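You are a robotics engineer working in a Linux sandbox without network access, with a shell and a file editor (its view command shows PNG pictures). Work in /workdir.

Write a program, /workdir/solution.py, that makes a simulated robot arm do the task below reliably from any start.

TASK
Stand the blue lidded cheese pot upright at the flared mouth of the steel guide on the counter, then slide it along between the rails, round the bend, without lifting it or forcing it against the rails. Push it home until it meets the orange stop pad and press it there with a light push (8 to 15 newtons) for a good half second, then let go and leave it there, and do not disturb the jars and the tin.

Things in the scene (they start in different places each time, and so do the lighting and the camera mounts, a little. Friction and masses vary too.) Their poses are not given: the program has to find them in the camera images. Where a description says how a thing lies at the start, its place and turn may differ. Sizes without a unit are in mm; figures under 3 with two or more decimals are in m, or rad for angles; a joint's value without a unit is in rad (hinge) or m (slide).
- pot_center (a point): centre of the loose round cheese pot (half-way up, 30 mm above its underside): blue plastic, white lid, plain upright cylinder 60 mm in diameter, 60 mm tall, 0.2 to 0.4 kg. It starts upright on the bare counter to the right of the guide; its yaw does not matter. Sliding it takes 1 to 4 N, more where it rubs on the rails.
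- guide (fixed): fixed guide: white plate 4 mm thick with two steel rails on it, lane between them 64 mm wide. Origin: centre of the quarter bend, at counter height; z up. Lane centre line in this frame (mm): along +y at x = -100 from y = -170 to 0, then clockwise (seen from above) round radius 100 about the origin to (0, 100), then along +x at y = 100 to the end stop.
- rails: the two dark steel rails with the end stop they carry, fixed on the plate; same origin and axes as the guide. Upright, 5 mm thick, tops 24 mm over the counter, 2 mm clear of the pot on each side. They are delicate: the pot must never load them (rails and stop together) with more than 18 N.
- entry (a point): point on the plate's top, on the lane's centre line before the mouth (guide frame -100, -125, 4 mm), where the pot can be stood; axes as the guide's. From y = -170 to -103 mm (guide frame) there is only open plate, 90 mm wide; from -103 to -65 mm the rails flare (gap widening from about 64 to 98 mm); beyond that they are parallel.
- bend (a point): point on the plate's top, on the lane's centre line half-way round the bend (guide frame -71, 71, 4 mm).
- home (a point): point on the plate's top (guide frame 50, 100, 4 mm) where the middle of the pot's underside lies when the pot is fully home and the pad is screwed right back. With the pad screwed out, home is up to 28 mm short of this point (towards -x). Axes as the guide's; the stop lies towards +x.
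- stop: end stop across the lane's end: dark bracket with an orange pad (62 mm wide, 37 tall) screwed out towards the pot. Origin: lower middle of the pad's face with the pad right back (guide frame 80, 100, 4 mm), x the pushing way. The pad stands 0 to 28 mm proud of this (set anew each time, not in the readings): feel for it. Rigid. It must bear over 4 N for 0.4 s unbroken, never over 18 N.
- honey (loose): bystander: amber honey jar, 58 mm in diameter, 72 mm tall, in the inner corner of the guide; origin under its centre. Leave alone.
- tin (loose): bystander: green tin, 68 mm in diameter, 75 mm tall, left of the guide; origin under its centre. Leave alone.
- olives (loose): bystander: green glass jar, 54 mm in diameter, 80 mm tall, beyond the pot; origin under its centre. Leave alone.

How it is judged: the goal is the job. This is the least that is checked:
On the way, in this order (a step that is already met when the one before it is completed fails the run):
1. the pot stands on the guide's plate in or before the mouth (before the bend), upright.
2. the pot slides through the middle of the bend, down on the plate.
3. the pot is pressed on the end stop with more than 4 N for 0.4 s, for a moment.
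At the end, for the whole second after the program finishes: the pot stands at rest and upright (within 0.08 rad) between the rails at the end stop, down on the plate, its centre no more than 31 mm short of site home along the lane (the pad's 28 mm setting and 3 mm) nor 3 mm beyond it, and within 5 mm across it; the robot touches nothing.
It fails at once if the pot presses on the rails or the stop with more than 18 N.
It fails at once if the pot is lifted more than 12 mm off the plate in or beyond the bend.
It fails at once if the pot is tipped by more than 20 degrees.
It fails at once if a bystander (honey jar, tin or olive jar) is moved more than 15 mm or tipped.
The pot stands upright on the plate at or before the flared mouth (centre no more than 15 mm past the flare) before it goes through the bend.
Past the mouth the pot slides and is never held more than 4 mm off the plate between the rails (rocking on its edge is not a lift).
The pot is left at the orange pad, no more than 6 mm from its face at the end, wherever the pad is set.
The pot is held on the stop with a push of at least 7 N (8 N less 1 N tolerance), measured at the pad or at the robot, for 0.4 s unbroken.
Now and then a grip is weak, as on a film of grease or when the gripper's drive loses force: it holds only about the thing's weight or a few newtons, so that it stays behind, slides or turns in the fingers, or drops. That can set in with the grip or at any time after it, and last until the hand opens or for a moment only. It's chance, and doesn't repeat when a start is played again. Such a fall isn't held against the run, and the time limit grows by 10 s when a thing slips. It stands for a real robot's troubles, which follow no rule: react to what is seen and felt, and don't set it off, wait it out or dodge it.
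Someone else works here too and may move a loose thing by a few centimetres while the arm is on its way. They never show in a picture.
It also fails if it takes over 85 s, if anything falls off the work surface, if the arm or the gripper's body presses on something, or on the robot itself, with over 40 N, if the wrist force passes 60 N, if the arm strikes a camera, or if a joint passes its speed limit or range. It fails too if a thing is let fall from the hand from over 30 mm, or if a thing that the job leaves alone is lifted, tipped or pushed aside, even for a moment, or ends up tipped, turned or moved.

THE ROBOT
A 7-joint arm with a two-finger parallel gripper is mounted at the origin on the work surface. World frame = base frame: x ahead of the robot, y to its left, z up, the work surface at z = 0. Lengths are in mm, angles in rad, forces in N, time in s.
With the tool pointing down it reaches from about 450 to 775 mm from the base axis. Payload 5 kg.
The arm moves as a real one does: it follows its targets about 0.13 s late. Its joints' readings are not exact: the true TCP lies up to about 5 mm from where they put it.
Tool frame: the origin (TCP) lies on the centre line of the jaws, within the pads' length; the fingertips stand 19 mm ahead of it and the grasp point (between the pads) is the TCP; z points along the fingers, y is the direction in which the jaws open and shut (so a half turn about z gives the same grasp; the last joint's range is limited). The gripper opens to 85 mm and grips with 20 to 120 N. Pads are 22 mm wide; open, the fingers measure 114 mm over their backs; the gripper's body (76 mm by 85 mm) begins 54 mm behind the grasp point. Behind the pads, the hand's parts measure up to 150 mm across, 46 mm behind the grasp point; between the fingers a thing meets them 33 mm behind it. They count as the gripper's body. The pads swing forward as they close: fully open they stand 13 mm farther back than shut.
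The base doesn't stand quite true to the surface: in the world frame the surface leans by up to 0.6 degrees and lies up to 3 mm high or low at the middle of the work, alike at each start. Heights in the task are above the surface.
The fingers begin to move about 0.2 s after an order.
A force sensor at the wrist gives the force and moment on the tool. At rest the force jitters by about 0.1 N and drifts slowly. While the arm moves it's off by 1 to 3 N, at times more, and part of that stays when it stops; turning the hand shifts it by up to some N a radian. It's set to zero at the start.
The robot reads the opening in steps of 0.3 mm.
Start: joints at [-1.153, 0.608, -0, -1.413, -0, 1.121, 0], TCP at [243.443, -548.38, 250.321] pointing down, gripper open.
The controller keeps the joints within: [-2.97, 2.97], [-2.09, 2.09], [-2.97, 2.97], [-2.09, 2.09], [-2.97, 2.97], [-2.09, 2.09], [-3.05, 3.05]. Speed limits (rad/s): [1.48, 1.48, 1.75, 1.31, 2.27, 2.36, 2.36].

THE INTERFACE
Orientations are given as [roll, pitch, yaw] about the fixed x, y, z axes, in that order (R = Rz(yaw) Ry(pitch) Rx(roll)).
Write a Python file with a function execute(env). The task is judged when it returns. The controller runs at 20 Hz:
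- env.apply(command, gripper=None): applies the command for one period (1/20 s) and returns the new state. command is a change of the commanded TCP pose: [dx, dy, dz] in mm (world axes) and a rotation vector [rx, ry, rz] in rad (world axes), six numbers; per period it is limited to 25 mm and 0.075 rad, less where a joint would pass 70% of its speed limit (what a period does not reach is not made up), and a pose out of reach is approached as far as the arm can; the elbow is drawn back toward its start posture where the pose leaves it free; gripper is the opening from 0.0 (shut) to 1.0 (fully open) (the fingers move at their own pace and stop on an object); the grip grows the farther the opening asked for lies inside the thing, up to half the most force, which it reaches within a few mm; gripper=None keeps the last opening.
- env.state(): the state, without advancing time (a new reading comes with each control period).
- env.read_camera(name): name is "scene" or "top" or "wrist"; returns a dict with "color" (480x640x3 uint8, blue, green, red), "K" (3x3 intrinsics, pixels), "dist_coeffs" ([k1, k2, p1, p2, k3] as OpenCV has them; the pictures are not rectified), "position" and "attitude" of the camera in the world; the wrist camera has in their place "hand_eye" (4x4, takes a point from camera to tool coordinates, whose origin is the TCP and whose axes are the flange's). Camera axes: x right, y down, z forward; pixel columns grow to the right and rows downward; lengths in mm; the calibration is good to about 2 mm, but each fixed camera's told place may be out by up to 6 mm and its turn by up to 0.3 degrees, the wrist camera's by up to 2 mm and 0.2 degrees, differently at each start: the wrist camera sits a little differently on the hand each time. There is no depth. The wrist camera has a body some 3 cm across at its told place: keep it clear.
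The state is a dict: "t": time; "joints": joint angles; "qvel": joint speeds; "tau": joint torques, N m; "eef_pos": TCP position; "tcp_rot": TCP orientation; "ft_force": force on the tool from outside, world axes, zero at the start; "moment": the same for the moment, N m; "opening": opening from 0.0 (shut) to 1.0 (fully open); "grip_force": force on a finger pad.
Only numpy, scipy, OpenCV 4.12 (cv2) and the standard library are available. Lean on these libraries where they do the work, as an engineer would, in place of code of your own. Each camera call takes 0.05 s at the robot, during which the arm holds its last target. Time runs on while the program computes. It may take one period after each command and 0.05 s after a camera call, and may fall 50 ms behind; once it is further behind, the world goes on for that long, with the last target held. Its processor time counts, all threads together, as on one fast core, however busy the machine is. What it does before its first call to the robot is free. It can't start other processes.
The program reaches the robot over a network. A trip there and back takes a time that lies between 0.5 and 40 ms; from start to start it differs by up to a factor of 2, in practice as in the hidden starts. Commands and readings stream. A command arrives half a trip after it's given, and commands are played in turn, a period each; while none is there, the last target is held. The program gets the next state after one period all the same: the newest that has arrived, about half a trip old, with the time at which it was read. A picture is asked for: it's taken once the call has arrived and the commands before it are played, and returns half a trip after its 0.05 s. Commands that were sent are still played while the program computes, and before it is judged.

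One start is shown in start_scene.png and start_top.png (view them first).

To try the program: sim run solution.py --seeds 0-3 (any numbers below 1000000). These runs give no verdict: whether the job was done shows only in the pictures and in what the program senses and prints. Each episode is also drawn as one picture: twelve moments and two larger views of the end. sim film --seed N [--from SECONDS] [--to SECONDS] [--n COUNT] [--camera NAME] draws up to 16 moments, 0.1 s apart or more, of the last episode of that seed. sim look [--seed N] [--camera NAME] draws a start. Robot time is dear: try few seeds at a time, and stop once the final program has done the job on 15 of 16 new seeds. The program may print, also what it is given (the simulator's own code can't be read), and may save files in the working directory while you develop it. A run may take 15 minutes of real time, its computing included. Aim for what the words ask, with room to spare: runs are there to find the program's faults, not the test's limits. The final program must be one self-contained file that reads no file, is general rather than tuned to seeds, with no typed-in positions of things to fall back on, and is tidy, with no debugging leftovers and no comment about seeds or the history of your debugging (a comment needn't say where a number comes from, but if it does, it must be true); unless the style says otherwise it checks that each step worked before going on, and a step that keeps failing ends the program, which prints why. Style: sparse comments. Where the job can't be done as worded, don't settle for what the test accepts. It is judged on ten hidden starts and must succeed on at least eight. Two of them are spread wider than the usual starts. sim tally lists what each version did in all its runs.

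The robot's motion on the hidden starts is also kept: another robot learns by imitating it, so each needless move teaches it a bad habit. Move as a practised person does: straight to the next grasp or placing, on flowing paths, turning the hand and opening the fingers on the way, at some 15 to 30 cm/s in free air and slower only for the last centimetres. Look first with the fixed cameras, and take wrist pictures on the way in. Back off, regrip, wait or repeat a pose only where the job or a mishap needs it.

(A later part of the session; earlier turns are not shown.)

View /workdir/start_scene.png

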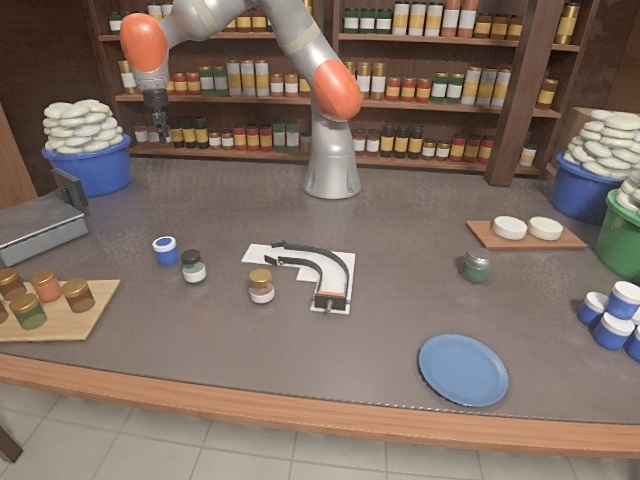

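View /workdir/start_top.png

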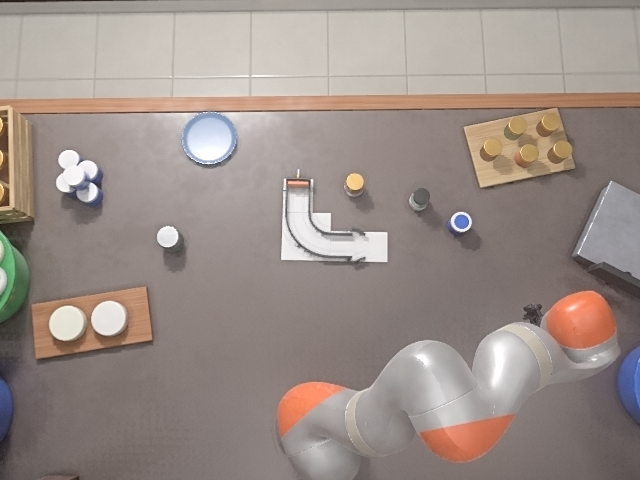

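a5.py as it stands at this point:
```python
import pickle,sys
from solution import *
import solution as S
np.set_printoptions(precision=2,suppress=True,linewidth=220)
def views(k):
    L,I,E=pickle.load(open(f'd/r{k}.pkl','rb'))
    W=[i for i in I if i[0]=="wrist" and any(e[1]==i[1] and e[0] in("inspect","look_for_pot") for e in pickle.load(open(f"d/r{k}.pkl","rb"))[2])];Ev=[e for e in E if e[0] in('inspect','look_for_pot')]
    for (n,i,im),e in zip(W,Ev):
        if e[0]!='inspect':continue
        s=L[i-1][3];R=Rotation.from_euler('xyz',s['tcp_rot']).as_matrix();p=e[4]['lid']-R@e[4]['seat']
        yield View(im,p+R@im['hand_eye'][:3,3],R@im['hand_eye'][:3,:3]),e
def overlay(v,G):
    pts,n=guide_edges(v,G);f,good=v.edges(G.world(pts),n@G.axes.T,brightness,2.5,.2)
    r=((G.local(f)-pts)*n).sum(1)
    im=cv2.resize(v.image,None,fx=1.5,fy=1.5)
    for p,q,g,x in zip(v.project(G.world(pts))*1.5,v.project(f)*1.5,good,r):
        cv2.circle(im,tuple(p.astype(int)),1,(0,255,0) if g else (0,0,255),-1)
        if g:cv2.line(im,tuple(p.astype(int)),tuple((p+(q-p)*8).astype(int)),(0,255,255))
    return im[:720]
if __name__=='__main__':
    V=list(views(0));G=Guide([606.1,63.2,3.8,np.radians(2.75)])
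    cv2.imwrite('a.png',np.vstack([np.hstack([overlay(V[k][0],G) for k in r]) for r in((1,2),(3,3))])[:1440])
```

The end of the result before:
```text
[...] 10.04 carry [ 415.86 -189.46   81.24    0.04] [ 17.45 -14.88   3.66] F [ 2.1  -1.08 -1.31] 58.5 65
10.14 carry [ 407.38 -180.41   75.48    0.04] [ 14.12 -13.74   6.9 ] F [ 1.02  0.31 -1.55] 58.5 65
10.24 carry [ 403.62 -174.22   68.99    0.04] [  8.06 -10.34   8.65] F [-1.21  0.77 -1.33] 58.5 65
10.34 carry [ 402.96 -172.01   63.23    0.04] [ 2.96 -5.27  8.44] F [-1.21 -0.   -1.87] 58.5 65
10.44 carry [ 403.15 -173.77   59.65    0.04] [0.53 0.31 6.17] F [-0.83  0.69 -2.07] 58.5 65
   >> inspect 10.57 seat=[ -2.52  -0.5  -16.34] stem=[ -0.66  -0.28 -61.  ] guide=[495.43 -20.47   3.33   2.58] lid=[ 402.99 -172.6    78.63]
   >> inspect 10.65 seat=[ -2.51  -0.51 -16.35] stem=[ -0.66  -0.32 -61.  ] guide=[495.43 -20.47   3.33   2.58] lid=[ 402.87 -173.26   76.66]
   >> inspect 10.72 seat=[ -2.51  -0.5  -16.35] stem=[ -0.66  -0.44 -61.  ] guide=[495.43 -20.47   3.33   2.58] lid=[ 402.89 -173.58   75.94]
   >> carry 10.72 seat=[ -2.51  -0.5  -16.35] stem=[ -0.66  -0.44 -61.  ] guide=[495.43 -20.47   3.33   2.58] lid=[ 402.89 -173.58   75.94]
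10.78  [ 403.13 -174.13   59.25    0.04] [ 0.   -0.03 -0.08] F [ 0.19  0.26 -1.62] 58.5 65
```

```bash
cd /workdir && sed -n 345,675p solution.py
```

```bash
cd /workdir && cat > a14.py <<'E'
from a5 import *
V=list(views(26))
ims=[]
for v,e in V[1:3]:
    G=Guide(e[4]['guide']);v.cover_hand(e[4]['lid'])
    r=shift_guide(v,G);print(G.pose,r and r.pose)
    ims.append(overlay(v,r or G))
cv2.imwrite('a.png',np.hstack(ims))
E
python3 a14.py
```

View /workdir/a.png

```text
        found = found[good & view.sees(points)]
        if len(found) < 0.45 * len(angles):
            return None

        def misfit(c):
            distance = np.linalg.norm(view.at_height(found, c[2]) - c, axis=1)
            return np.append((distance - radius) / 0.25, (c[2] - height) / height_spread)

        fit = least_squares(misfit, centre, loss="soft_l1", ftol=1e-2)
        centre = fit.x
    return centre if (np.abs(fit.fun) < 2.5).sum() > 0.45 * len(angles) else None


def fit_lid(view, near, half):
    """The lid's centre in a wrist picture, sought within half of the point near."""
    guesses = [find_lid(view, near, (half + 30, half + 30), near[2], glare) for glare in (False, True)]
    for guess in (*guesses, near):
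        if guess is not None:
            lid = fit_circle(view, guess, DISC_RADIUS, np.arange(0, 2 * np.pi, 0.1), (5, 2), 20, 0.025)
            if lid is not None:
                return lid
    return None


def fit_foot(view, lid):
    """The centre of the held pot's underside, from the part of its rim that faces the camera."""
    toward = view.position - lid
    angles = np.arctan2(toward[1], toward[0]) + np.linspace(-0.9, 0.9, 40)
    return fit_circle(view, lid - DISC_HEIGHT * UP, FOOT_RADIUS, angles, (9, 2), 0.01, 0.02)


def find_pad(view, guide):
    """The x of the pad's face in the guide frame, from the near edge of its top."""
    across = np.linspace(-22, 22, 23)
    points = guide.world(lift(np.stack([np.full_like(across, np.mean(PAD_RANGE)), 100 + across], -1), PAD_TOP))
    back = np.tile(-guide.axes[:, 0], (len(points), 1))
    found, good = view.edges(points, back, warmth, 18, 0.06)
    found = found[good & view.sees(found)]
    if len(found) < 12:
        return None
    return min(np.median(guide.local(found)[:, 0]), PAD_RANGE[1] + 1)


def find_jars(top, scene, guide):
    """Lid centres of the honey jar (gold lid) and the olive jar (green on the brown counter)."""
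    def spot(values):
        return np.maximum(ring_mean(values, step, 0, 24) - ring_mean(values, step, 34, 46), 0)

    step, area = 3.0, ((640, -300), (220, 280))
    grid, colours = top.plan(guide.world(lift((60, -45))), (120, 120), 72, step)
    honey, gold = peak(grid, spot(warmth(colours)))
    grid, colours = top.plan(*area, 76, step)
    from_front = cv2.dilate(spot(greenness(scene.plan(*area, 62, step)[1])), np.ones((7, 7)))
    apart = np.linalg.norm((grid - honey)[..., :2], axis=-1) > 50
    olives, green = peak(grid, np.sqrt(spot(greenness(colours)) * from_front) * apart)
    return [honey] * int(gold > 0.06) + [lift(olives[:2], 80)] * int(green > 0.02)


def track_jar(before, after, jar):
    """Where a jar stands now, by matching its look in two pictures from one fixed camera."""
    step, size, reach = 2.0, 30, 60
    _, patch = before.plan(jar, (size, size), jar[2] - 10, step)
    grid, area = after.plan(jar, (size + reach, size + reach), jar[2] - 10, step)
    corner, score = peak(grid, cv2.matchTemplate(area, patch, cv2.TM_CCOEFF_NORMED))
    return lift(corner[:2] + size, jar[2]) if score > 0.75 else jar


# ---------------------------------------------------------------- planning

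def jar_clearance(points, yaws, jars):
    """Least gap between the jars and the open fingers (or the pot between them) at each pose."""
    jaw = np.stack([-np.sin(yaws), np.cos(yaws)], -1)
    gap = np.full(np.broadcast_shapes(points.shape[:-1], np.shape(yaws)), np.inf)
    for jar in jars:
        to_jar = jar[:2] - points[..., :2]
        along = np.clip((to_jar * jaw).sum(-1, keepdims=True), -50, 50)
        fingers = np.linalg.norm(to_jar - along * jaw, axis=-1) - 16
        gap = np.minimum(gap, np.minimum(fingers, np.linalg.norm(to_jar, axis=-1) - POT_RADIUS) - 29)
    return gap


def grasp_yaw(lid, guide, jars):
    """The yaw nearest to the guide's that keeps the fingers well clear of the jars."""
    offsets = np.radians(np.arange(-90, 91, 5))
    gap = np.minimum(jar_clearance(lid, guide.yaw + offsets, jars), 30)
    return guide.yaw + offsets[np.argmax(gap - 3 * np.abs(offsets))]


def grasp_tilt(lid, yaw, guide):
    """The least tilt that keeps the elbow off its limit, at the pot and all along the lane."""
    tilts = np.radians(np.arange(0, 15.1, 0.5))
    points = np.vstack([lid - GRASP_DEPTH * UP, guide.centre(np.arange(-170, 100, 10)) + 44 * UP])
    yaws = np.append(yaw, np.full(len(points) - 1, guide.yaw))
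    fits = wrist_reach(points, yaws, tilts[:, None]).min(1) > LEAST_REACH
    return tilts[fits.argmax() if fits.any() else -1]


def carry_path(pose, guide, jars):
    """Poses on a short level curve from this one into the mouth, round the jars and the rails."""
    start, end, ahead = pose[:2], guide.centre(ENTRY)[:2], guide.axes[:2, 1]
    span = np.linalg.norm(end - start)
    heading, first, last = (a.reshape(-1, 1) for a in np.meshgrid(
        np.arange(0, 2 * np.pi, np.pi / 12), span * np.array([0.25, 0.5, 0.8]),
        np.minimum(span * np.array([0.3, 0.5]), 130)))
    leave = first * np.hstack([np.cos(heading), np.sin(heading)])
    u = np.linspace(0, 1, 60)
    paths = CubicHermiteSpline([0, 1], [start + 0 * leave, end + 0 * leave],
                               [3 * leave, 3 * last * ahead])(u).swapaxes(0, 1)
    yaws = np.interp(u, [0.2, 0.8], [pose[3], guide.yaw])
    reach = wrist_reach(lift(paths, pose[2]), yaws, pose[4])
    jar_gap = jar_clearance(paths, yaws, jars)
    rail_gap = RAILS.query(guide.local(lift(paths[:, :45:3]))[..., :2])[0] - POT_RADIUS
    cost = (np.linalg.norm(np.diff(paths, axis=1), axis=-1).sum(1)
            + 5 * np.linalg.norm(np.diff(paths, 2, axis=1), axis=-1).sum(1)
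            + 30 * np.maximum(35 - jar_gap, 0).mean(1) + 30 * np.maximum(25 - rail_gap, 0).mean(1)
            + 30 * np.maximum(LEAST_REACH - reach, 0).mean(1))
    best = cost.argmin()
    if jar_gap[best].min() < min(3, jar_gap[best, 0] - 3):
        raise Failure("no way to the guide clears the jars")
    return np.column_stack([lift(paths[best], pose[2]), yaws, np.full(len(u), pose[4])])


def travel_time(poses):
    """Time for an eased move through evenly spaced poses, within the hand's and the elbow's speed."""
    points, yaws = poses[:, :3], poses[:, 3]
    reach = wrist_reach(points, yaws, poses[:, 4])
    cosine = (reach ** 2 - UPPER_ARM ** 2 - FOREARM ** 2) / (2 * UPPER_ARM * FOREARM)
    elbow = np.arccos(np.clip(cosine, -1, 1))
    pace = np.max([np.linalg.norm(np.diff(points, axis=0), axis=1) / FREE_SPEED,
                   np.abs(np.diff(elbow)) / 0.8, np.abs(np.diff(yaws)) / 1.2], axis=0)
    u = np.linspace(0, 1, len(pace))
    easing = 1.5 * (4 * u * (1 - u)) ** 0.45
    length = np.linalg.norm(np.diff(points, axis=0), axis=1).sum()
    return max((pace * easing).max() * len(pace), np.sqrt(length / 120), 0.2)


class Floor:
    """Height at which the hand carries the pot on the plate, from a plane through recent contacts."""

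    def __init__(self):
        self.contacts = deque(maxlen=30)

    def add(self, position, load):
        self.contacts.append(position + UP * (0.006 * (load - 3) - 0.02))

    def height(self, position):
        points = np.array(self.contacts)
        weights = 0.85 ** np.arange(len(points))[::-1]
        rows = lift(points[:, :2] - position[:2], 1.0) * weights[:, None]
        rows = np.vstack([rows, 6 * np.eye(3)[:2]])
        return np.linalg.lstsq(rows, np.append(points[:, 2] * weights, [0, 0]), rcond=None)[0][2]


# ---------------------------------------------------------------- robot

class Arm:
    """The robot, with its commanded pose (x, y, z, yaw, tilt) kept in target."""

    def __init__(self, env):
        self.env = env
        self.states = deque([env.state()], maxlen=8)
        self.target = np.array([*self.position, self.state["tcp_rot"][2], self.state["tcp_rot"][1]])
        self.velocity = np.zeros(5)

    @property
    def state(self):
        return self.states[-1]

    @property
    def position(self):
        return np.array(self.state["eef_pos"])

    def force(self, count=1):
        return np.mean([state["ft_force"] for state in list(self.states)[-count:]], axis=0)

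    def step(self, target=None, gripper=None):
        """Command a pose, or only a position, for one period."""
        pose = self.target.copy()
        if target is not None:
            pose[:len(target)] = target
        change = pose - self.target
        rotation = Rotation.from_matrix(hand_axes(pose) @ hand_axes(self.target).T).as_rotvec()
        self.states.append(self.env.apply([*change[:3], *rotation], gripper))
        self.target, self.velocity = pose, change / DT

    def halt(self):
        """Take the target back to where the hand is."""
        self.step(self.position)
        self.velocity = np.zeros(5)

    def curve(self, goal, duration):
        """Poses, one per period, that lead from the present motion to rest at goal."""
        n = int(np.ceil(duration / DT))
        spline = CubicHermiteSpline([0, n * DT], [self.target, goal], [self.velocity, np.zeros(5)])
        return spline(DT * np.arange(1, n + 1))

    def time_to(self, goal):
        return travel_time(np.linspace(self.target, goal, 20))

    def move(self, position):
        goal = np.append(position, self.target[3:])
        for pose in self.curve(goal, self.time_to(goal)):
            self.step(pose)

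    def fixed_view(self, name):
        shot = self.env.read_camera(name)
        return View(shot, shot["position"], Rotation.from_euler("xyz", shot["attitude"]).as_matrix())

    def wrist_view(self):
        """A wrist picture, and the TCP's position when it was taken."""
        shot = self.env.read_camera("wrist")
        self.states.append(self.env.state())
        recent = list({state["t"]: state for state in self.states}.values())[-3:]
        times = [state["t"] - self.state["t"] for state in recent]
        attitudes = Rotation.from_euler("xyz", [state["tcp_rot"] for state in recent])
        poses = np.hstack([[state["eef_pos"] for state in recent],
                           (attitudes * attitudes[-1].inv()).as_rotvec()])
        # The picture is one period older than the state that follows it.
        pose = np.polyval(np.polyfit(times, poses, len(recent) - 1), -DT)
        axes = (Rotation.from_rotvec(pose[3:]) * attitudes[-1]).as_matrix()
        mount = shot["hand_eye"]
        return View(shot, pose[:3] + axes @ mount[:3, 3], axes @ mount[:3, :3]), pose[:3], axes


class Job:
    def __init__(self, env):
        self.arm = Arm(env)
        self.placed = False  # the pot has been stood at the mouth and is not to be lifted again
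        self.guide_seen = False  # by the wrist camera
        self.pad = None  # x of its face in the guide frame
        self.empty = self.hanging = None  # the force read without the pot, and with it aloft
        self.seat = self.first_seat = None  # the held lid in the tool frame, now and when gripped
        self.stem = -DISC_HEIGHT * UP  # from lid to underside, in level axes that turn with the hand
        self.seat_seen = False  # since this grip
        self.jaw_centre = 0.0  # tool y at which the wrist camera sees a gripped pot

    def run(self):
        self.survey()
        self.approach()
        for _ in range(ATTEMPTS):
            try:
                self.grip()
                if not self.placed:
                    self.carry()
                    self.set_down()
                self.slide()
                self.press()
            except Slip as slip:
                print(f"Gripping again: {slip}.")
                self.let_go()
                self.reseat()
                continue
            if self.leave():
                return
            self.approach()
        raise Failure(f"the pot was not brought home in {ATTEMPTS} grips")

    # ------------------------------------------------------------ looking

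    def survey(self):
        for _ in range(3):
            top, self.scene = self.arm.fixed_view("top"), self.arm.fixed_view("scene")
            self.guide = find_guide(top)
            self.lid = self.search((top, self.scene))
            if self.guide is not None and self.lid is not None:
                self.jars = self.first_jars = find_jars(top, self.scene, self.guide)
                return
        raise Failure("the fixed cameras do not show the guide and the pot")

    def search(self, views):
        for view in views:
            lid = find_lid(view, (560, -200), (280, 460), DISC_HEIGHT)
            if lid is not None:
                return lid
        return None

    def look_for_pot(self, half):
        lid = fit_lid(self.arm.wrist_view()[0], self.lid, half)
        if lid is not None:
            self.lid = lid
        return lid is not None

    def inspect(self, with_guide=True):
        """One wrist picture: how the pot sits in the hand, and where guide and pad lie."""
        view, position, axes = self.arm.wrist_view()
        lid = fit_lid(view, position + axes @ self.seat, 15)
        if lid is None:
            raise Slip("the pot is not in the hand")
        self.lid, self.seat = lid, (lid - position) @ axes
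        moved = self.seat - self.first_seat
        if not self.seat_seen:
            moved[1] = 0  # closing centres the pot between the jaws
        if np.linalg.norm(moved) > (1.2 if self.seat_seen else 2.5):
            raise Slip("the pot has moved in the fingers")
        if not self.seat_seen:
            self.first_seat, self.jaw_centre, self.seat_seen = self.seat, self.seat[1], True
        if not self.placed:  # later a rail or the pad hides the foot
            foot = fit_foot(view, lid)
            if foot is not None:
                self.stem = (foot - lid) @ turn(self.arm.target[3])
        s = self.guide.station(lid)[0]
        if not with_guide or self.pad is not None and s > self.contact_station() - 10:
            return
        view.cover_hand(lid)
        if self.placed:
            self.level_guide(lid[2] - DISC_HEIGHT - PLATE_TOP)
            self.guide = fit_guide(view, self.guide, (2.5, 1.5), (0.7, 0.7, 0.15, 0.002)) or self.guide
        else:
            rough = shift_guide(view, self.guide)
            guide = rough and fit_guide(view, rough, (3, 1.5), (2, 2, 1, 0.004), firmness=4)
            if guide:
                self.guide, self.guide_seen = guide, True
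        if s > BEND_END - 20:
            self.pad = find_pad(view, self.guide) or self.pad

    def level_guide(self, z):
        self.guide = Guide([*self.guide.origin[:2], z, self.guide.yaw])

    def foot_offset(self, pose):
        """From the TCP to the middle of the pot's underside, in world axes."""
        return hand_axes(pose) @ self.seat + turn(pose[3]) @ self.stem

    def lean(self):
        return np.linalg.norm(self.stem[:2]) / DISC_HEIGHT

    def check_fingers(self):
        state = self.arm.state
        if state["opening"] < self.grip_opening - 0.025 or state["grip_force"] < 15:
            raise Slip("the fingers have lost their hold")

    # ------------------------------------------------------------ taking the pot
```

```text
[495.43 -20.47   3.33   0.04] [498.56 -23.33   3.33   0.04]
[495.43 -20.47   3.33   0.04] [499.5  -44.31   3.33   0.04]
```

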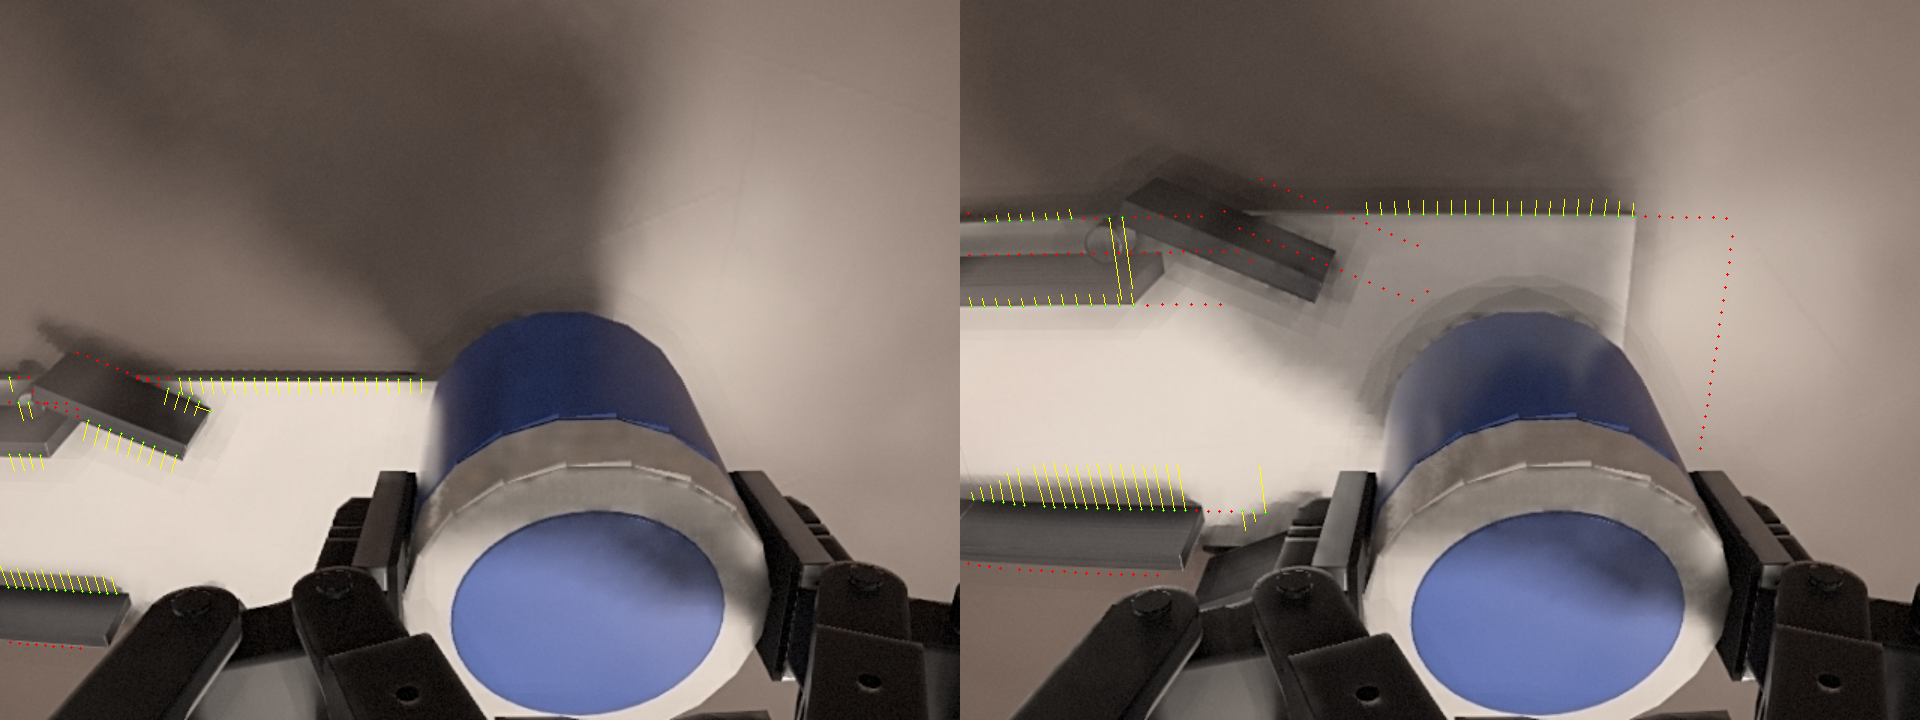

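```bash
cd /workdir && cat > a15.py <<'E'
from a5 import *
import os
D=[]
for k in range(0,31):
    try: L,I,E=pickle.load(open(f'd/r{k}.pkl','rb'))
    except Exception as x: continue
    W=[i for i in I if i[0]=='wrist']
    sd=[e for e in E if e[0]=='set_down'];ca=[e for e in E if e[0]=='carry']
    if not ca: continue
    truth=sd[-1][4]['guide'] if sd else (np.array([498.8,-23.3,3.3,.045]) if k==26 else None)
    if truth is None: continue
    for e in E:
        if e[0]!='inspect' or L[e[1]-1][0]!='carry' or 'seat' not in e[4]: continue
        w=[i for i in W if i[1]==e[1]]
        if not w: continue
        im=w[0][2];s=L[e[1]-1][3];R=Rotation.from_euler('xyz',s['tcp_rot']).as_matrix();p=e[4]['lid']-R@e[4]['seat']
        G=Guide(truth)
        if np.linalg.norm((e[4]['lid']-G.centre(ENTRY))[:2])>115: continue
        v=View(im,p+R@im['hand_eye'][:3,3],R@im['hand_eye'][:3,:3]);v.cover_hand(e[4]['lid'])
        D.append((k,v,truth,e[4]['lid']))
pickle.dump(D,open('d/mouth.pkl','wb'));print(len(D))
E
python3 a15.py
cat > a16.py <<'E'
from a5 import *
import time
D=pickle.load(open('d/mouth.pkl','rb'))
def shift2(view, guide):
    step, half, reach = 1.0, 126, 24
    eye = guide.local(view.position)
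    middle = eye[:2] - (55, 15)
    steps = np.arange(-half, half, step)
    grid = guide.world(lift(np.stack(np.meshgrid(steps, steps), -1) + middle, PLATE_TOP))
    grey, seen = view.colours(grid).mean(-1), view.sees(grid)
    def pixels(xy):
        return np.int32(np.rint((xy - middle + half + reach) / step))
    drawing = np.full((int(2 * (half + reach) / step),) * 2, 0.5, np.float32)
    cv2.fillPoly(drawing, [pixels(PLATE)], 1.0)
    for z in np.linspace(PLATE_TOP, RAIL_TOP, 5):
        scale = (eye[2] - PLATE_TOP) / (eye[2] - z)
        cv2.fillPoly(drawing, [pixels(eye[:2] + scale * (rail - eye[:2])) for rail in RAIL_SHAPES], 0.3)
    a,b=slopes(drawing),slopes(grey+5)*seen[...,None]
    score=cv2.matchTemplate(a,b,cv2.TM_CCORR)
    _, best, _, corner = cv2.minMaxLoc(score)
    shift = lift(reach - step * np.array(corner))
    yy,xx=np.indices(score.shape);sec=score[np.hypot(xx-corner[0],yy-corner[1])>6].max()
    return Guide([*guide.world(shift), guide.yaw]),best,sec/best
def slopes(g):
    s=np.dstack(np.gradient(cv2.GaussianBlur(np.log(g),(0,0),1.0)))
    m=np.linalg.norm(s,axis=-1,keepdims=True)
    return (s*m/(m*m+.04**2)).astype(np.float32)
if __name__=='__main__':
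  rng=np.random.default_rng(0)
  for k,v,truth,lid in D:
    o=[];n=[];t=0
    for j in range(4):
        G=Guide(truth+rng.uniform(-1,1,4)*[13,13,2,.007])
        r=shift_guide(v,G);o.append(np.linalg.norm((r.pose-truth)[:2]) if r else -1)
        t0=time.time();r,b,s=shift2(v,G);t+=time.time()-t0
        g=fit_guide(v,r,(3,1.5),(2,2,1,.004),4)
        n.append((np.linalg.norm((r.pose-truth)[:2]),b,s,np.linalg.norm((g.pose-truth)[:2]) if g else -1))
    n=np.array(n);print(k,Guide(truth).local(lid).round(),'old',np.round(o,1),'new',n[:,0].round(1),n[:,1].min().round(),n[:,2].max().round(2),n[:,3].round(1),round(t/4,3))
E
python3 a16.py
```

```text
72
0 [-105. -196.   71.] old [0.3 0.4 0.8 0.6] new [0.3 0.4 0.9 0.6] 683.0 0.74 [0.8 0.8 0.8 0.6] 0.048
0 [-102. -129.   68.] old [2.4 1.6 4.3 2.2] new [0.8 1.9 2.9 2. ] 1256.0 0.85 [0.7 0.7 0.7 0.6] 0.047
0 [-100. -127.   72.] old [1.7 2.6 1.3 1.5] new [1.4 2.4 1.3 1.3] 1313.0 0.92 [0.8 0.8 0.8 0.8] 0.048
0 [-100. -127.   74.] old [1.4 1.6 2.  1.3] new [1.2 1.2 0.3 1.3] 1362.0 0.83 [0.7 0.7 0.8 0.8] 0.042
0 [-101. -128.   68.] old [3.3 2.2 2.9 2.3] new [1.7 1.9 2.1 1.9] 1356.0 0.86 [0.7 0.6 0.6 0.6] 0.04
0 [-100. -127.   71.] old [2.7 3.2 3.5 2.6] new [2.6 2.2 2.5 3.9] 1246.0 0.97 [0.9 0.9 0.9 0.9] 0.042
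0 [-100. -127.   74.] old [2.3 3.6 1.3 0.6] new [2.8 2.1 1.3 1.5] 1271.0 0.96 [0.8 0.8 0.8 0.8] 0.043
0 [-101. -128.   68.] old [2.2 1.8 2.9 2.7] new [2.2 1.4 2.5 1.6] 1198.0 0.9 [0.6 0.6 0.6 0.6] 0.042
0 [-100. -127.   71.] old [1.1 1.5 3.  2.8] new [2.2 1.2 2.  2.4] 1267.0 0.89 [0.9 0.9 0.9 0.9] 0.043
0 [-100. -127.   74.] old [1.8 1.2 1.5 1.9] new [1.2 1.  1.5 2.2] 1247.0 0.9 [0.8 0.8 0.8 0.8] 0.042
0 [-101. -128.   68.] old [2.8 2.2 2.8 2.6] new [2.4 2.  1.7 2. ] 1314.0 0.89 [0.7 0.7 0.7 0.6] 0.041
0 [-100. -127.   71.] old [2.7 2.5 1.8 2.4] new [2.7 1.  2.2 1. ] 1272.0 0.97 [0.9 1.  0.9 0.9] 0.041
0 [-100. -127.   74.] old [2.8 3.4 2.  2.6] new [2.3 3.3 1.5 2.8] 1295.0 0.93 [0.8 0.8 0.8 0.8] 0.041
0 [-101. -128.   68.] old [1.3 0.7 2.  0.4] new [0.8 0.4 1.8 1. ] 1238.0 0.88 [0.7 0.7 0.7 0.7] 0.047
1 [-105. -195.   75.] old [0.7 0.5 0.9 1.7] new [0.3 1.1 0.7 1.5] 766.0 0.61 [0.4 0.4 0.4 0.5] 0.047
1 [-101. -129.   71.] old [0.4 1.  0.5 0.8] new [1.4 1.4 0.2 1.1] 1391.0 0.8 [0.1 0.1 0.1 0.1] 0.042
2 [ -96. -171.   76.] old [14.  13.5 13.7 10.9] new [13.4 13.1 13.2  2.9] 602.0 0.99 [13.3 13.2 13.2 -1. ] 0.045
2 [-100. -124.   70.] old [12.4 13.3 12.5 13. ] new [13.4 12.8 12.5 12. ] 1131.0 0.92 [11.8 11.8 11.8 11.8] 0.044
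4 [ -93. -215.   76.] old [2.1 4.4 3.4 4.7] new [2.  3.1 3.3 4.3] 615.0 0.57 [1.5 1.8 1.7 2.1] 0.054
4 [-100. -132.   71.] old [1.2 1.6 1.5 2.6] new [1.7 1.  1.1 1.9] 1257.0 0.87 [0.8 0.8 0.8 0.8] 0.056
5 [ -98. -209.   77.] old [0.7 0.7 1.  1.8] new [0.6 1.8 0.7 1.8] 655.0 0.53 [0.3 0.9 0.3 1. ] 0.057
5 [-101. -130.   69.] old [2.1 1.2 3.3 4.8] new [1.  0.3 0.9 1.2] 1168.0 0.81 [0.1 0.1 0.1 0.1] 0.058
6 [-103. -223.   75.] old [2.3 3.5 3.2 2.9] new [2.3 2.  2.1 2.4] 605.0 0.5 [1.9 1.8 1.8 1.7] 0.051
6 [-101. -134.   69.] old [1.6 4.  4.  4.2] new [0.4 1.8 1.1 1.3] 1056.0 0.83 [0.7 0.8 0.7 0.8] 0.052
7 [ -75. -216.   76.] old [3.4 2.4 1.1 2.4] new [2.  2.1 2.  2.3] 485.0 0.71 [2.1 1.9 1.5 2. ] 0.049
7 [-102. -132.   69.] old [1.1 1.2 0.6 1.4] new [0.5 0.6 2.  1.4] 1390.0 0.82 [0.6 0.6 0.6 0.7] 0.048
8 [ -82. -220.   77.] old [0.9 0.6 1.5 1.3] new [0.6 1.  1.5 1.5] 527.0 0.62 [0.4 0.5 0.3 0.4] 0.049
8 [-100. -134.   70.] old [1.1 0.8 1.5 1.2] new [0.5 0.8 0.6 0.3] 1413.0 0.79 [0.1 0.1 0.1 0.1] 0.06
9 [-129. -229.   75.] old [2.6 2.2 1.4 2.1] new [1.2 0.9 1.4 1.9] 779.0 0.59 [0.5 0.6 0.5 0.5] 0.051
9 [-100. -134.   70.] old [1.2 0.6 1.6 0.8] new [0.7 1.1 0.9 1.2] 1459.0 0.82 [0.9 0.9 0.9 0.9] 0.047
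11 [-103. -213.   75.] old [0.9 0.7 0.3 0.8] new [1.  0.3 0.9 0.3] 664.0 0.55 [0.6 0.6 0.5 0.6] 0.049
11 [-102. -132.   70.] old [0.8 1.1 1.2 0.7] new [0.8 0.7 0.7 0.6] 1273.0 0.79 [0.1 0.1 0.1 0.1] 0.05
12 [ -85. -219.   78.] old [5.2 2.7 2.4 3.2] new [3.7 2.8 2.7 1.3] 543.0 0.68 [0.7 0.2 0.1 0.3] 0.05
12 [-101. -134.   72.] old [1.  0.8 2.9 2. ] new [2.9 1.9 1.9 1.6] 1367.0 0.82 [1.1 1.1 1.1 1.1] 0.053
14 [ -85. -221.  103.] old [4.  3.7 4.4 4.8] new [4.1 4.4 3.8 3.6] 568.0 0.55 [2.1 1.7 1.2 1.5] 0.049
14 [-101. -129.   78.] old [0.9 0.7 2.2 0.7] new [0.8 1.  1.  1. ] 1479.0 0.79 [0.7 0.7 0.7 0.7] 0.049
16 [ -70. -206.  100.] old [2.2 2.8 2.5 2.1] new [2.7 3.4 1.6 1.2] 496.0 0.71 [1.6 1.9 1.1 1.1] 0.05
16 [-100. -127.   76.] old [0.2 0.4 1.3 1.9] new [0.4 0.9 0.7 1.8] 1273.0 0.87 [0.4 0.4 0.4 0.4] 0.055
17 [ -77. -213.  100.] old [1.2 2.7 3.2 2.8] new [1.1 0.5 2.8 1.8] 322.0 0.65 [1.2 1.5 0.6 0.7] 0.062
17 [ -88. -189.   74.] old [1.  1.9 2.3 3.5] new [0.5 1.6 1.6 1.8] 424.0 0.94 [-1. -1. -1. -1.] 0.048
17 [ -97. -181.   94.] old [0.9 0.5 0.9 1. ] new [0.2 2.  0.5 1. ] 775.0 0.88 [0.3 0.2 0.4 0.4] 0.051
17 [-100. -130.   77.] old [2.5 2.7 2.1 2.6] new [1.  1.3 0.1 1.4] 1040.0 0.78 [0.2 0.2 0.2 0.2] 0.054
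18 [ -59. -203.  102.] old [1.8 1.2 1.2 2. ] new [0.5 0.8 1.1 1.1] 512.0 0.76 [ 0.4  0.5 -1.   0.4] 0.049
18 [ -59. -203.  102.] old [27.  25.  27.6 26. ] new [27.  24.6 27.9 28.1] 573.0 0.68 [26.3 26.5 26.6 26.5] 0.052
18 [ -99. -180.   93.] old [0.4 0.4 0.7 1.3] new [1.2 0.3 0.6 1. ] 1014.0 0.64 [0.2 0.1 0.1 0.2] 0.053
18 [-100. -130.   77.] old [0.4 1.4 2.  1.6] new [0.5 0.7 1.4 1.8] 1512.0 0.82 [0.  0.1 0.1 0.1] 0.051
19 [-184. -176.   96.] old [1.7 0.6 0.8 1.3] new [0.9 1.5 2.1 1.2] 579.0 0.79 [1.1 1.  1.  1.1] 0.063
19 [-103. -132.   73.] old [2.4 2.3 1.8 1. ] new [0.9 0.9 0.9 2. ] 1266.0 0.76 [0.2 0.2 0.2 0.3] 0.053
20 [ -93. -216.  101.] old [2.4 0.5 1.1 1.6] new [0.8 0.7 0.3 0.7] 802.0 0.6 [0.1 0.3 0.2 0.3] 0.049
20 [ -99. -127.   76.] old [1.4 1.3 1.4 1.2] new [0.9 0.9 0.5 1.2] 1587.0 0.75 [0.1 0.1 0.1 0.1] 0.054
21 [ -95. -226.  101.] old [1.1 1.9 1.1 1.3] new [1.8 1.4 1.9 1.3] 813.0 0.56 [0.4 0.3 0.4 0.3] 0.056
21 [-101. -129.   76.] old [1.6 1.5 1.2 2.3] new [0.9 0.9 0.2 1.3] 1515.0 0.81 [0.3 0.3 0.4 0.4] 0.054
22 [ -95. -206.   99.] old [3.1 2.8 2.7 2.2] new [2.8 3.3 2.3 2.2] 836.0 0.58 [0.4 0.4 0.5 0.5] 0.06
22 [-101. -127.   76.] old [1.3 0.4 0.3 0.6] new [0.7 0.8 0.9 0.6] 1508.0 0.71 [0.1 0.1 0.1 0.1] 0.051
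23 [ -89. -224.  101.] old [2.5 0.6 1.9 1.2] new [1.3 1.5 0.7 1.1] 557.0 0.52 [0.9 0.8 0.7 0.7] 0.051
23 [-100. -129.   76.] old [1.8 2.  1.9 2.3] new [0.8 1.  0.4 0.7] 1076.0 0.87 [0.2 0.2 0.2 0.2] 0.049
24 [ -98. -213.  101.] old [1.5 1.5 0.2 1.9] new [1.3 0.8 0.7 0.3] 812.0 0.56 [0.4 0.4 0.4 0.4] 0.049
24 [-101. -128.   75.] old [1.  0.9 0.5 2.7] new [0.3 1.5 0.8 1.7] 1431.0 0.75 [0.1 0.1 0.1 0.1] 0.052
25 [-104. -229.   99.] old [2.  0.2 2.1 1.9] new [2.7 0.8 1.6 0.8] 613.0 0.59 [0.5 0.5 0.4 0.4] 0.056
25 [-101. -129.   75.] old [1.1 0.5 1.5 1.3] new [0.8 1.2 1.2 1. ] 1351.0 0.78 [0.1 0.1 0.1 0.1] 0.049
26 [ -52. -196.   99.] old [2.7 4.1 1.1 2.3] new [0.9 2.7 1.1 1. ] 463.0 0.87 [-1. -1. -1. -1.] 0.049
26 [-102. -145.   75.] old [-1.  15.9 16.3 16.4] new [0.5 1.5 0.9 1.9] 1050.0 0.83 [1.2 1.1 1.2 1.2] 0.053
26 [-103. -145.   73.] old [26. -1. -1. 15.] new [1.1 2.  2.  1. ] 936.0 0.82 [1.2 1.1 1.1 1.1] 0.055
26 [-103. -146.   73.] old [-1.  26.3 31.3 -1. ] new [2.2 1.2 2.4 1. ] 784.0 0.79 [1.1 1.2 1.1 1.2] 0.057
27 [ -82. -219.  102.] old [0.2 1.2 0.8 0.9] new [1.2 1.1 0.5 0.2] 549.0 0.63 [0.6 0.6 0.6 0.6] 0.054
27 [ -99. -131.   77.] old [0.9 1.5 1.  2.3] new [0.5 1.1 0.6 0.9] 1424.0 0.76 [0.4 0.4 0.4 0.4] 0.068
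28 [ -51. -202.  101.] old [2.3 0.8 0.8 3.1] new [2.3 0.8 0.6 2.8] 468.0 0.86 [-1. -1. -1. -1.] 0.068
28 [-103. -149.   78.] old [1.3 2.1 0.7 1.7] new [0.5 0.9 1.2 1.4] 958.0 0.77 [0.2 0.4 0.4 0.4] 0.067
29 [ -96. -218.  101.] old [1.2 0.5 1.9 1.6] new [1.9 0.5 2.3 0.9] 795.0 0.59 [0.5 0.4 0.4 0.4] 0.068
29 [-101. -128.   76.] old [0.7 1.4 0.4 1.2] new [1.2 1.  0.9 1.3] 1460.0 0.77 [0.1 0.  0.  0.1] 0.068
30 [ -61. -199.  100.] old [1.6 1.6 1.3 2. ] new [0.9 0.4 1.5 0.9] 534.0 0.82 [-1. -1. -1. -1.] 0.067
30 [-109. -150.   77.] old [1.6 1.7 1.7 0.6] new [1.6 1.2 1.2 0.4] 1291.0 0.73 [0.3 0.3 0.3 0.3] 0.069
```

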